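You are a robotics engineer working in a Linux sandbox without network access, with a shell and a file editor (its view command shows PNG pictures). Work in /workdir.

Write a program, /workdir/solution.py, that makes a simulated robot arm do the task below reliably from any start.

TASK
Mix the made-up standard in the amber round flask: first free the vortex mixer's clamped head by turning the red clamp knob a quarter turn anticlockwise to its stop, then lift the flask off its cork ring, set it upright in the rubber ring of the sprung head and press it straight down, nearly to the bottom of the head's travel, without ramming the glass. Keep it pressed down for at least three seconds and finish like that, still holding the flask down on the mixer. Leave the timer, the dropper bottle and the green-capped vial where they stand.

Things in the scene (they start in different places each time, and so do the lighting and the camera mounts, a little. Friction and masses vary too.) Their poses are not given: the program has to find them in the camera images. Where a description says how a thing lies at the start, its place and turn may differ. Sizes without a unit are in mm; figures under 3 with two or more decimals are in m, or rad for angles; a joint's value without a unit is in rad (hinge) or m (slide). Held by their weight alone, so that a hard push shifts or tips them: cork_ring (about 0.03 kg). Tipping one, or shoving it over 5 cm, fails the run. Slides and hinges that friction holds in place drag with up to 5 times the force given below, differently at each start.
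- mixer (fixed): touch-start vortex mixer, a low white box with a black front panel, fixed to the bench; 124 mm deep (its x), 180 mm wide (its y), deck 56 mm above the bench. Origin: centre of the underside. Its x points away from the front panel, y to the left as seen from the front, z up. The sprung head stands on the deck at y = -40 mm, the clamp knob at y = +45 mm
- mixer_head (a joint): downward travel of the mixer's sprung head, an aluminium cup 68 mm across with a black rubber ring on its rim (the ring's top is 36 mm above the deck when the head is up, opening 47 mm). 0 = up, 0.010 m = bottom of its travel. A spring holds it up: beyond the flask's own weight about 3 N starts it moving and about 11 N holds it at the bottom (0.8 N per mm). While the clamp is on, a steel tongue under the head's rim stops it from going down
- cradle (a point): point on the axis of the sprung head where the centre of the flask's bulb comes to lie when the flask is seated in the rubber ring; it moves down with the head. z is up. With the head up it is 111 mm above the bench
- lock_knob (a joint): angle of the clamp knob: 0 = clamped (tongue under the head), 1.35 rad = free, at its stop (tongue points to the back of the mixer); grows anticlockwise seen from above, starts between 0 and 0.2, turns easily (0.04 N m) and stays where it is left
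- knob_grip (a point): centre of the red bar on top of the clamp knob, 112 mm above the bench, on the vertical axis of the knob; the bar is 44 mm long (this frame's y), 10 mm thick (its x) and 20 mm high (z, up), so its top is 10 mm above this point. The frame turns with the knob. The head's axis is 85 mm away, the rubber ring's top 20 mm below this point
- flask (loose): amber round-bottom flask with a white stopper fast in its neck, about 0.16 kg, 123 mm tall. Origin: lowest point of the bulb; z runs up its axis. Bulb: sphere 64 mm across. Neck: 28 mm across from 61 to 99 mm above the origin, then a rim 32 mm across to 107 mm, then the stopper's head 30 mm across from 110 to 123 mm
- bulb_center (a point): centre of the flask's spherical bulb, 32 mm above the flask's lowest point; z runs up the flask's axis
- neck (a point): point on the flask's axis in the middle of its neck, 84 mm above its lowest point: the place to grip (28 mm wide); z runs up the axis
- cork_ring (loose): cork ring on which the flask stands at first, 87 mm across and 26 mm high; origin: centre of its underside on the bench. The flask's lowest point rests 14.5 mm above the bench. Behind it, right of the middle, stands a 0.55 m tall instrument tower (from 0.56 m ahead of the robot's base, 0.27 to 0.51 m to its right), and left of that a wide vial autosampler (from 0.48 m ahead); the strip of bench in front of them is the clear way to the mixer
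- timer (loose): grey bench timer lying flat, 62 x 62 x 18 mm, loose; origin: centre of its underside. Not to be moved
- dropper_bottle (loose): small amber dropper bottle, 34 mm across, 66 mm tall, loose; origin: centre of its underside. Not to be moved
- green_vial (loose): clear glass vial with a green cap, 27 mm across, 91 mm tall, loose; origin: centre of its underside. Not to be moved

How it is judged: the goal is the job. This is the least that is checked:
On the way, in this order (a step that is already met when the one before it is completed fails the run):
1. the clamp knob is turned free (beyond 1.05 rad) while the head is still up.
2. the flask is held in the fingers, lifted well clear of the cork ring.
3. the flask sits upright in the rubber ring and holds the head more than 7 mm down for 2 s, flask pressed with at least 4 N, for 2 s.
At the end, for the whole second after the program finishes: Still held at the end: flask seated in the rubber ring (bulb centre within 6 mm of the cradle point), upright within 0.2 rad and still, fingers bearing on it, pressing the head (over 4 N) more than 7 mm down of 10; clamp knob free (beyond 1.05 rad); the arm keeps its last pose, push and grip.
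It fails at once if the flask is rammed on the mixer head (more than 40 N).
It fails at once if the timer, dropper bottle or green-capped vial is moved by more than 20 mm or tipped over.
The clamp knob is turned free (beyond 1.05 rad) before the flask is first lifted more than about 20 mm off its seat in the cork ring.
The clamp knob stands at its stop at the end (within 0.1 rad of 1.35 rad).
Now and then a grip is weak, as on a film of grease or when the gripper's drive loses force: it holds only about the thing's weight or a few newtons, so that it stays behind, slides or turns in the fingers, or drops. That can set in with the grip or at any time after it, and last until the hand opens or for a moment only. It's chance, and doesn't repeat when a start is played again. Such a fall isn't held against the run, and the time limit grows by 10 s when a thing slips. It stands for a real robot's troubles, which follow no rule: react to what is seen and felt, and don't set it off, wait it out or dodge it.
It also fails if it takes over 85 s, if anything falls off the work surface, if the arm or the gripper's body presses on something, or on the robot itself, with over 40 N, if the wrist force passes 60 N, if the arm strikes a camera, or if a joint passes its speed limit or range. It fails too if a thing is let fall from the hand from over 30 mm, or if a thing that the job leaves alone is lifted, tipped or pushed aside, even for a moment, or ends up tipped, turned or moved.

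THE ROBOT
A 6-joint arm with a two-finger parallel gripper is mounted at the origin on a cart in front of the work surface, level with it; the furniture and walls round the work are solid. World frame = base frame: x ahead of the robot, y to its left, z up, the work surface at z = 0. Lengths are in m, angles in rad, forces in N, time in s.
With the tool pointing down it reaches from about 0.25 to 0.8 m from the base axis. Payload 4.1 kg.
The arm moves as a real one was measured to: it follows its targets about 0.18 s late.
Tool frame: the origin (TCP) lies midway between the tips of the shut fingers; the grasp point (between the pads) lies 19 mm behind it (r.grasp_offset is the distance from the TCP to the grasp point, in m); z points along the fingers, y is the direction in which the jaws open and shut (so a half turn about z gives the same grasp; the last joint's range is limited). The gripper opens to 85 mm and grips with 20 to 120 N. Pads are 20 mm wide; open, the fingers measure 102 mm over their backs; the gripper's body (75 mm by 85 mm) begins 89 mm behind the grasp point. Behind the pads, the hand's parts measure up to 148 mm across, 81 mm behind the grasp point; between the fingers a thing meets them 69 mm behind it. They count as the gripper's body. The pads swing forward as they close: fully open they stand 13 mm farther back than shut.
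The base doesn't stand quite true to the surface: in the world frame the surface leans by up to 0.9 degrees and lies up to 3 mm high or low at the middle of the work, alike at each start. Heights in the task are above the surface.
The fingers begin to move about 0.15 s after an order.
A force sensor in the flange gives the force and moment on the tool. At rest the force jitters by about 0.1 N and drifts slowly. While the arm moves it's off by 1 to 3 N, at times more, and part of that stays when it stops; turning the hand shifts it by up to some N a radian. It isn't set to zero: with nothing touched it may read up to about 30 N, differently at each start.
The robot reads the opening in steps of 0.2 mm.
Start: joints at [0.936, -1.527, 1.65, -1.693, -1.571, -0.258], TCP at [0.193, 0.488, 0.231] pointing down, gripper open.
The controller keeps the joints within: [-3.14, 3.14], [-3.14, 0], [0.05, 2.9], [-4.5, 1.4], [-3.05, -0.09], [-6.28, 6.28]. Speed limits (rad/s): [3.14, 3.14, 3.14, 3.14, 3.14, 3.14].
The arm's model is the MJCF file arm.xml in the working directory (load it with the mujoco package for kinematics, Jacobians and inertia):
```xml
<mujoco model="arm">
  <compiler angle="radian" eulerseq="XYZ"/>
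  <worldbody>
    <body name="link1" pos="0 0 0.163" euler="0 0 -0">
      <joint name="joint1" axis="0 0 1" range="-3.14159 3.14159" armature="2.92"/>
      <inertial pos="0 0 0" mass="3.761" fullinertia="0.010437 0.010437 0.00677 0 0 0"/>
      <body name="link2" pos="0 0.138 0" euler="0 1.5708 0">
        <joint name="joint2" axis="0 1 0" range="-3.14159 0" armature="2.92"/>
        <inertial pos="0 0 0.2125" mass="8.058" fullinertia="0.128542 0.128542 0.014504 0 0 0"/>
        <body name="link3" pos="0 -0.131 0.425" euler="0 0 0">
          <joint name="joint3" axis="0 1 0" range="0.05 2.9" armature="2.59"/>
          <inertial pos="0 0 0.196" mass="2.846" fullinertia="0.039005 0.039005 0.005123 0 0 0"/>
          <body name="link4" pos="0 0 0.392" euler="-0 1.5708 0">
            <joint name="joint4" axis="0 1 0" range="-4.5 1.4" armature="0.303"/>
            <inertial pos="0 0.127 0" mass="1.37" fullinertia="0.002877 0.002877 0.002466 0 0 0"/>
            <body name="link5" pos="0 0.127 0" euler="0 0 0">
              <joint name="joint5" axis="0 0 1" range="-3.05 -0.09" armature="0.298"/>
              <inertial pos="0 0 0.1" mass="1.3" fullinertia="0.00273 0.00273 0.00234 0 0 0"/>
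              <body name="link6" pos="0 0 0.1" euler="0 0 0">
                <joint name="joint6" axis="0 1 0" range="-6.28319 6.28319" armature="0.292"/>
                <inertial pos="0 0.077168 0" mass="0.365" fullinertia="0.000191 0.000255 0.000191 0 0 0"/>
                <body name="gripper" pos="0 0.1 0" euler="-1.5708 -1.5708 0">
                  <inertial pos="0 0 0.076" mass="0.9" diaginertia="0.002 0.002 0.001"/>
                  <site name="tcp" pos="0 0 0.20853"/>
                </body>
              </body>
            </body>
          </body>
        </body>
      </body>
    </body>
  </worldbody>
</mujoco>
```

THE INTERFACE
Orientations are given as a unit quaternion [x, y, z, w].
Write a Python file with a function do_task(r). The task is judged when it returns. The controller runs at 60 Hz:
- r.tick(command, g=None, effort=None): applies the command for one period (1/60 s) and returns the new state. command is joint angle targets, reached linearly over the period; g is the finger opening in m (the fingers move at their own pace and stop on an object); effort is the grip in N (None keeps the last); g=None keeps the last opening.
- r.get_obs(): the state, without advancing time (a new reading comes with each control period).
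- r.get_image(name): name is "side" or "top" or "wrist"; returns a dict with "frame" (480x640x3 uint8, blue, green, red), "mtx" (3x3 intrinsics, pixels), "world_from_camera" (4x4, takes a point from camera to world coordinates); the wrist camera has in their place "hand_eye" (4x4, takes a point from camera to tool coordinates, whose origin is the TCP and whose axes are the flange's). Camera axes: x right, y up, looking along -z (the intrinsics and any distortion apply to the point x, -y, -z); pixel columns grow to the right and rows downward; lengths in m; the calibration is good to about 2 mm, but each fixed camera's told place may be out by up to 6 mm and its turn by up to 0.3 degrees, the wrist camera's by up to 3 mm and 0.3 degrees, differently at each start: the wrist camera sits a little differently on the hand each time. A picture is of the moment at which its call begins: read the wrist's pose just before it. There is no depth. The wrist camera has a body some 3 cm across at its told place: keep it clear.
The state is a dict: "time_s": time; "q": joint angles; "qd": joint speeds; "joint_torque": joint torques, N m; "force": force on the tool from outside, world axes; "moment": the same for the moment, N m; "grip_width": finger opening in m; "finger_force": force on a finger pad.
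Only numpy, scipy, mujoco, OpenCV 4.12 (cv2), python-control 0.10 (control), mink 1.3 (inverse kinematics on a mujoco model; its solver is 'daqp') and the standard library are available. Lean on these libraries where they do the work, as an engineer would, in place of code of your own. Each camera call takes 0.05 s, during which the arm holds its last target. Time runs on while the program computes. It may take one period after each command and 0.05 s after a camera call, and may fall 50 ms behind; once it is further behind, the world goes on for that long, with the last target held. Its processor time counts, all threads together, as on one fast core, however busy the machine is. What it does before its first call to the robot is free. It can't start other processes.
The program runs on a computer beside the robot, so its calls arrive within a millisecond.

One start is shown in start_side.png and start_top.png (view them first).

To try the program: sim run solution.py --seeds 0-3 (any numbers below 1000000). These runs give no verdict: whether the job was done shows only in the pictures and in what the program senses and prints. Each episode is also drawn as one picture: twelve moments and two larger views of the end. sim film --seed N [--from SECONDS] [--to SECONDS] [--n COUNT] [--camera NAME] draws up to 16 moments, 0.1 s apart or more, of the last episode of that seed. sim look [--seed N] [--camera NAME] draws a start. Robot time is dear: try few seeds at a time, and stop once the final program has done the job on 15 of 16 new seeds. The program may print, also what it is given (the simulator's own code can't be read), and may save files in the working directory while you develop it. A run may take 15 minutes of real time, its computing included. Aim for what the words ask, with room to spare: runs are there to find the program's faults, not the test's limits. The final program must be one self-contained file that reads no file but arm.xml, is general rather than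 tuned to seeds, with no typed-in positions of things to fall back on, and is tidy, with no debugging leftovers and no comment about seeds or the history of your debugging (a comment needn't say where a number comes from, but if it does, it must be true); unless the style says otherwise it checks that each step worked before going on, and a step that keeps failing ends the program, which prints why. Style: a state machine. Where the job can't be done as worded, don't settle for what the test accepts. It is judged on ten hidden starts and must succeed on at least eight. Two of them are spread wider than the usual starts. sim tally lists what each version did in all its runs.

View /workdir/start_side.png

View /workdir/start_top.png

```bash
cd /workdir; ls -la; sim --help; nproc; python -V
```

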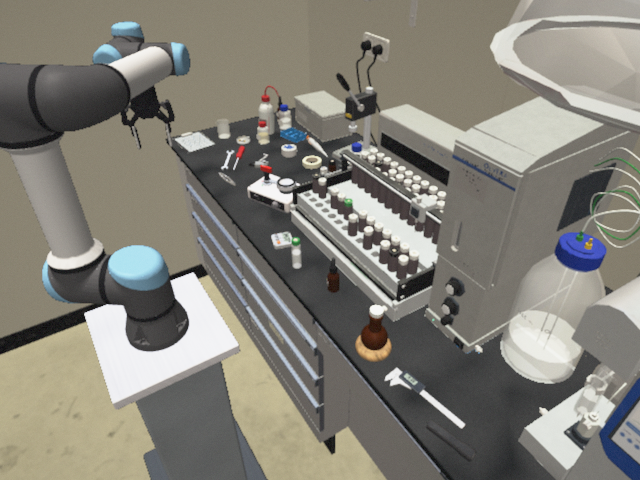

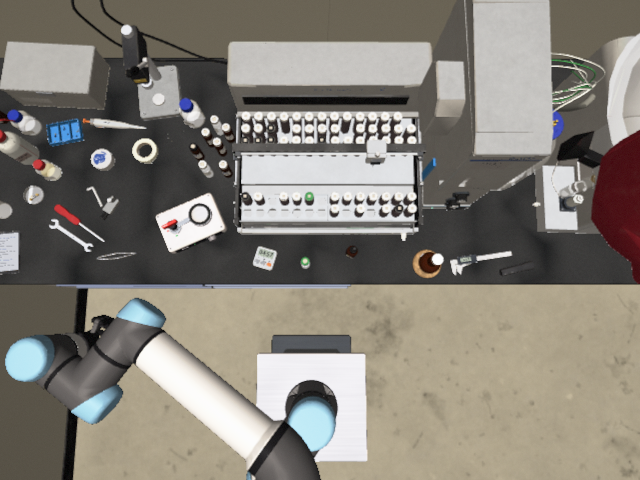

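```text
total 908
drwxr-xr-x  3 agent agent   4096 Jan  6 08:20 .
drwxr-xr-x 23 root  root    4096 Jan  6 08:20 ..
-rw-r--r--  1 agent agent   1909 Jan  1  1970 arm.xml
drwxr-xr-x  2 agent agent   4096 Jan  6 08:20 pics
-rw-r--r--  1 agent agent 498086 Jan  1  1970 start_side.png
-rw-r--r--  1 agent agent 411664 Jan  1  1970 start_top.png
usage: sim [-h] {run,look,film,tally} ...

positional arguments:
  {run,look,film,tally}

options:
  -h, --help            show this help message and exit
4
Python 3.13.15
```

```bash
cd /workdir; sim run --help; sim look --help; sim film --help; ls pics; for s in 1 2 3 4 5 6; do sim look --seed $s --camera top; done; sim look --seed 1 --camera wrist
```

```text
usage: sim run [-h] [--seeds SEEDS] [--film] program

positional arguments:
  program

options:
  -h, --help     show this help message and exit
  --seeds SEEDS
  --film
usage: sim look [-h] [--seed SEED] [--camera CAMERA]

options:
  -h, --help       show this help message and exit
  --seed SEED
  --camera CAMERA
usage: sim film [-h] [--seed SEED] [--from START] [--to STOP] [--n N]
                [--camera CAMERA]

options:
  -h, --help       show this help message and exit
  --seed SEED
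  --from START
  --to STOP
  --n N
  --camera CAMERA
picture: /workdir/pics/look_1.png
picture: /workdir/pics/look_2.png
picture: /workdir/pics/look_3.png
picture: /workdir/pics/look_4.png
picture: /workdir/pics/look_5.png
picture: /workdir/pics/look_6.png
picture: /workdir/pics/look_7.png
```

```bash
cd /workdir; python -c "
import cv2,numpy as np
I=[cv2.imread(f'pics/look_{i}.png') for i in range(1,8)]
print([i.shape for i in I])
I=[cv2.resize(i,(640,480)) for i in I]
cv2.imwrite('m.png',np.vstack([np.hstack(I[0:3]),np.hstack(I[3:6])]))"
```

View /workdir/m.png

View /workdir/pics/look_7.png

```text
[(480, 640, 3), (480, 640, 3), (480, 640, 3), (480, 640, 3), (480, 640, 3), (480, 640, 3), (480, 640, 3)]
```

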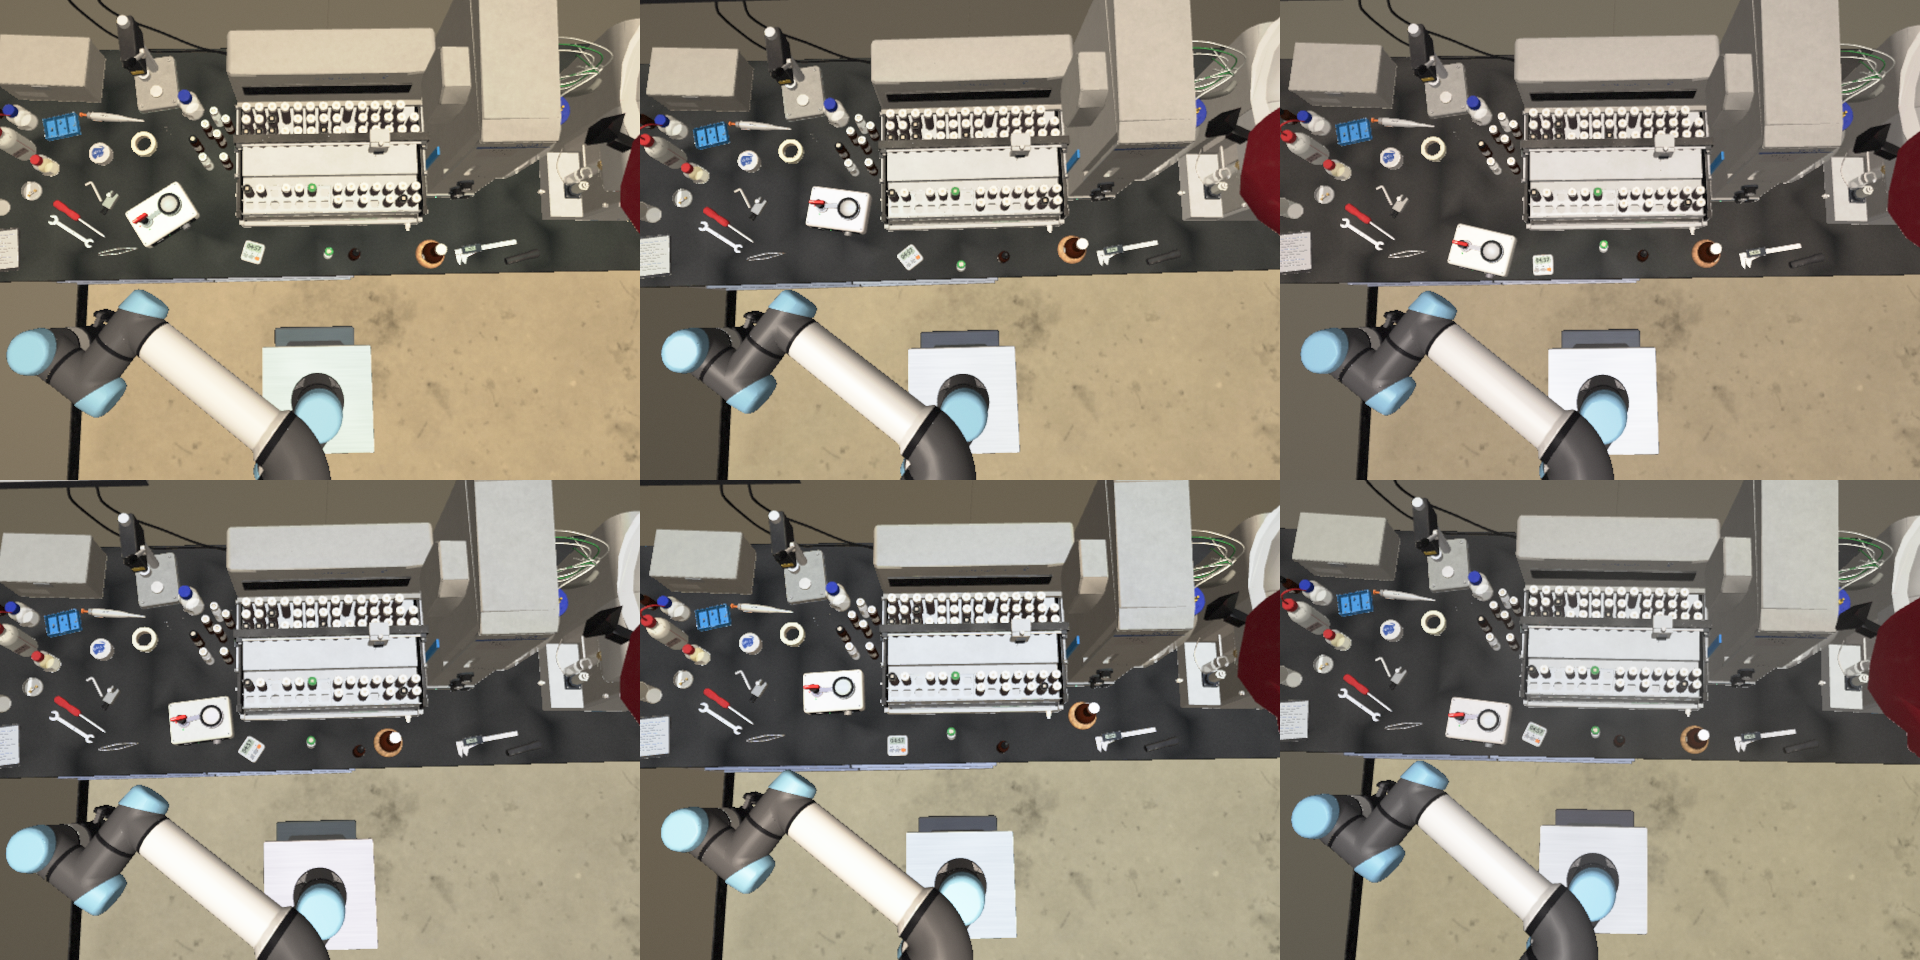

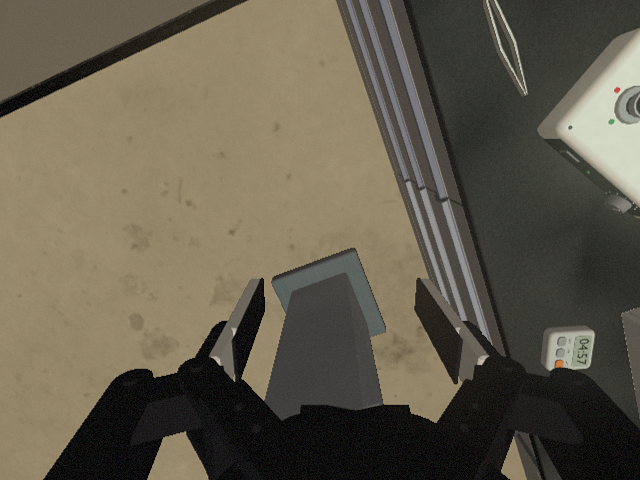

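```bash
cd /workdir; mkdir -p d; cat > p0.py <<'E'
import numpy as np, pickle, mujoco
def do_task(r):
    np.set_printoptions(precision=4,suppress=True)
    o=r.get_obs(); print(o, r.grasp_offset, [a for a in dir(r) if a[0]!='_'])
    D={}
    for n in ['top','side','wrist']:
        D[n]=r.get_image(n); print(n,{k:v for k,v in D[n].items() if k!='frame'})
    pickle.dump(D,open('d/cal.pkl','wb'))
    m=mujoco.MjModel.from_xml_path('arm.xml');d=mujoco.MjData(m);d.qpos[:]=o['q'];mujoco.mj_kinematics(m,d)
    print(d.site_xpos,d.site_xmat.reshape(3,3))
E
sim run p0.py --seeds 1
```

```text
seed 1: ran (1.45 s)
  peaks (forces smoothed over 0.04 s; joint_speed as a share of its limit): {'wrist_N': 0.02, 'joint_speed': 0.0}
  printed:
    {'time_s': 0.0, 'q': array([ 0.9359, -1.5271,  1.6496, -1.6932, -1.5708, -0.2581]), 'qd': array([-0.0002,  0.0002, -0.0007, -0.0006,  0.0023,  0.0011]), 'joint_torque': array([  0.3895, -25.2808, -22.9302,  -2.5073,   0.0251,   0.0032]), 'force': array([  2.3819, -16.0824,  -7.1788]), 'moment': array([-0.1679,  0.0674, -0.1937]), 'finger_force': 0.0, 'grip_width': 0.08537600000000001} 0.0188 ['IKError', 'get_image', 'get_obs', 'grasp_offset', 'tick']
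    top {'mtx': array([[461.4402,   0.    , 313.8127],
           [  0.    , 461.4402, 236.1918],
           [  0.    ,   0.    ,   1.    ]]), 'world_from_camera': array([[-0.0192,  0.9875, -0.1563,  0.252 ],
           [-0.9998, -0.0183,  0.0068,  0.0174],
           [ 0.0038,  0.1564,  0.9877,  1.3797],
           [ 0.    ,  0.    ,  0.    ,  1.    ]])}
    side {'mtx': array([[468.0007,   0.    , 325.9512],
           [  0.    , 468.0007, 239.9965],
           [  0.    ,   0.    ,   1.    ]]), 'world_from_camera': array([[ 0.8397,  0.337 , -0.4258, -0.0966],
           [-0.543 ,  0.5251, -0.6553, -0.8871],
           [ 0.0027,  0.7815,  0.624 ,  0.9089],
           [ 0.    ,  0.    ,  0.    ,  1.    ]])}
    wrist {'mtx': array([[337.2822,   0.    , 324.6339],
           [  0.    , 337.2822, 236.1127],
           [  0.    ,   0.    ,   1.    ]]), 'hand_eye': array([[ 0.0004,  0.9625,  0.2712,  0.0822],
           [ 1.    , -0.0004,  0.    , -0.0103],
           [ 0.0001,  0.2712, -0.9625, -0.1878],
           [ 0.    ,  0.    ,  0.    ,  1.    ]])}
    [[0.1932 0.4882 0.2311]] [[ 0.3679  0.9298 -0.0001]
     [ 0.9298 -0.3679 -0.0001]
     [-0.0001 -0.     -1.    ]]
1 run
```

```bash
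cd /workdir; cat > core.py <<'E'
import cv2
import mink
import mujoco
import numpy as np
from scipy.optimize import least_squares
from scipy.spatial.transform import Rotation, Slerp

DT = 1 / 60
UP = np.array([0.0, 0.0, 1.0])
HEAD_TO_KNOB = 0.085
RING_TOP = 0.092
BAR_TOP = 0.122
STOPPER_TOP = 0.1375

class StepFailed(Exception):
    pass

def heading(angle):
    return np.array([np.cos(angle), np.sin(angle), 0.0])

def pointing_down(yaw):
    x = heading(yaw)
    return np.column_stack([x, np.cross(-UP, x), -UP])

class View:
    def __init__(self, frame, mtx, pose):
        self.frame, self.mtx = frame, mtx
        self.rot = pose[:3, :3] * [1, -1, -1]
        self.pos = pose[:3, 3].copy()
    def project(self, points):
        p = (points - self.pos) @ self.rot @ self.mtx.T
        return p[..., :2] / p[..., 2:]
    def rays(self, pixels):
        d = np.concatenate([pixels, np.ones_like(pixels[..., :1])], -1) @ np.linalg.inv(self.mtx).T @ self.rot.T
        return d / np.linalg.norm(d, axis=-1, keepdims=True)
    def on_plane(self, pixels, z):
        d = self.rays(pixels)
        return self.pos + d * (z - self.pos[2]) / d[..., 2:]
    def plan(self, origin, shape, step, z):
        cols = np.array([[0, step, 0], [step, 0, 0], np.array([origin[0], origin[1], z]) - self.pos]).T
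        return cv2.warpPerspective(self.frame, self.mtx @ self.rot.T @ cols, shape[::-1], flags=cv2.INTER_LINEAR | cv2.WARP_INVERSE_MAP).astype(np.float32)

AREA_ORIGIN, AREA_SHAPE, AREA_STEP = np.array([0.25, -0.70]), (170, 467), 0.003
def band_mean(image, step, inner, outer):
    n = int(outer / step) + 1
    r = np.hypot(*np.mgrid[-n:n + 1, -n:n + 1]) * step
    k = ((r >= inner) & (r <= outer)).astype(np.float32)
    return cv2.filter2D(image, -1, k / k.sum())
def redness(img):
    b, g, r = cv2.split(img)
    return np.clip((r - np.maximum(g, b)) / (r + 30), 0, 1)
def spot_mixer(view):
    plan = lambda z: view.plan(AREA_ORIGIN, AREA_SHAPE, AREA_STEP, z)
    grey = plan(RING_TOP).min(axis=2) / 255
    ring = np.minimum(band_mean(grey, AREA_STEP, 0, .018), band_mean(grey, AREA_STEP, .038, .048)) - band_mean(grey, AREA_STEP, .024, .031)
    red = band_mean(redness(plan(BAR_TOP - .005)), AREA_STEP, 0, .009)
    best = None
    for a in np.arange(0, 2 * np.pi, 0.05):
        off = heading(a)[:2] * HEAD_TO_KNOB / AREA_STEP
        sh = cv2.warpAffine(red, np.float32([[1, 0, -off[1]], [0, 1, -off[0]]]), red.shape[::-1])
        s = np.clip(ring, 0, 1) * sh
        i = np.unravel_index(s.argmax(), s.shape)
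        if best is None or s[i] > best[0]:
            best = s[i], AREA_ORIGIN + np.array(i) * AREA_STEP, a, ring[i], sh[i]
    return best
def spot_flask(view):
    plan = lambda z: view.plan(AREA_ORIGIN, AREA_SHAPE, AREA_STEP, z)
    b, g, r = cv2.split(plan(0.022))
    cork = ((r > 1.35 * b) & (g > 0.5 * r) & (r > 1.12 * g) & (r > 80)).astype(np.float32)
    ring = band_mean(cork, AREA_STEP, .033, .042) - band_mean(cork, AREA_STEP, .050, .060) - band_mean(cork, AREA_STEP, 0, .02)
    white = plan(STOPPER_TOP).min(axis=2) / 255
    cap = band_mean(white, AREA_STEP, 0, .012)
    s = np.clip(ring, 0, 1) * cap
    i = np.unravel_index(s.argmax(), s.shape)
    return s[i], AREA_ORIGIN + np.array(i) * AREA_STEP, ring[i], cap[i]

class Arm:
    def __init__(self, r):
        self.model = mujoco.MjModel.from_xml_path("arm.xml")
        self.data = mujoco.MjData(self.model)
        self.ik = mink.Configuration(self.model)
        self.task = mink.FrameTask("tcp", "site", position_cost=1.0, orientation_cost=0.3)
        self.r = r
        self.obs = r.get_obs()
        self.ik.update(self.obs["q"])
        self.pos, self.rot = self.measured()
        self.log = []
    def measured(self):
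        self.data.qpos[:] = self.obs["q"]
        mujoco.mj_kinematics(self.model, self.data)
        return self.data.site_xpos[0].copy(), self.data.site_xmat[0].reshape(3, 3).copy()
    def step(self, pos=None, rot=None, g=None, effort=None):
        if pos is not None: self.pos = np.array(pos)
        if rot is not None: self.rot = rot
        self.task.set_target(mink.SE3.from_rotation_and_translation(mink.SO3.from_matrix(self.rot), self.pos))
        for _ in range(2):
            self.ik.integrate_inplace(mink.solve_ik(self.ik, [self.task], DT, "daqp", damping=1e-6), DT)
        self.obs = self.r.tick(self.ik.q, g, effort)
        o=self.obs; p,R=self.measured()
        self.log.append(np.r_[o['time_s'],self.pos,p,o['force'],o['moment'],o['grip_width'],o['finger_force'],np.arctan2(self.rot[1,0],self.rot[0,0]),np.arctan2(R[1,0],R[0,0])])
    def wait(self, t, **k):
        for _ in range(round(t / DT)): self.step(**k)
    def move(self, pos, rot=None, speed=0.25, turn=1.2, **k):
        p0 = self.pos.copy(); R0 = self.rot
        rv = Rotation.from_matrix((R0 if rot is None else rot) @ R0.T).as_rotvec()
        d=np.linalg.norm(pos - p0)
        T = max(1.5*d / speed, 1.5*np.linalg.norm(rv) / turn, 2.2*np.sqrt(d), 0.2)
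        n = int(T / DT) + 1
        for s in np.arange(1, n + 1) / n:
            s = s**3 * (10 - 15 * s + 6 * s * s)
            self.step(p0 + s * (pos - p0), Rotation.from_rotvec(s * rv).as_matrix() @ R0, **k)
    def look(self, name="wrist"):
        self.obs = self.r.get_obs()
        T = np.eye(4); T[:3, 3], T[:3, :3] = self.measured()
        im = self.r.get_image(name)
        v = View(im["frame"], im["mtx"], T @ im["hand_eye"] if name == "wrist" else im["world_from_camera"])
        v.tool = T
        return v
E
python - <<'E'
from core import *
import pickle,time
D=pickle.load(open('d/cal.pkl','rb'))['top']
for f in ['start_top.png']+[f'pics/look_{i}.png' for i in range(1,7)]:
    v=View(cv2.imread(f),D['mtx'],D['world_from_camera']);t=time.time()
    print(np.round(np.hstack(spot_mixer(v)),3),np.round(np.hstack(spot_flask(v)),3),time.time()-t)
cv2.imwrite('m.png',cv2.resize(v.plan(AREA_ORIGIN,AREA_SHAPE,AREA_STEP,0.0)[::-1,::-1].astype(np.uint8),None,fx=3,fy=3))
E
```

View /workdir/m.png

```text
[0.297 0.526 0.332 1.95  0.587 0.506] [ 0.768  0.379 -0.325  0.777  0.989] 0.08286857604980469
[0.307 0.559 0.422 2.15  0.558 0.55 ] [ 0.749  0.409 -0.337  0.79   0.949] 0.1017143726348877
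[0.262 0.544 0.308 1.45  0.565 0.464] [ 0.738  0.424 -0.343  0.774  0.954] 0.09509992599487305
[0.256 0.421 0.296 1.35  0.507 0.505] [ 0.741  0.409 -0.322  0.759  0.975] 0.07490324974060059
[0.3   0.463 0.299 1.7   0.593 0.505] [ 0.793  0.388 -0.211  0.803  0.988] 0.08126354217529297
[0.276 0.547 0.323 1.6   0.569 0.485] [ 0.754  0.463 -0.373  0.767  0.983] 0.0918426513671875
[0.241 0.451 0.308 1.4   0.536 0.45 ] [ 0.787  0.394 -0.289  0.808  0.974] 0.0858001708984375
```

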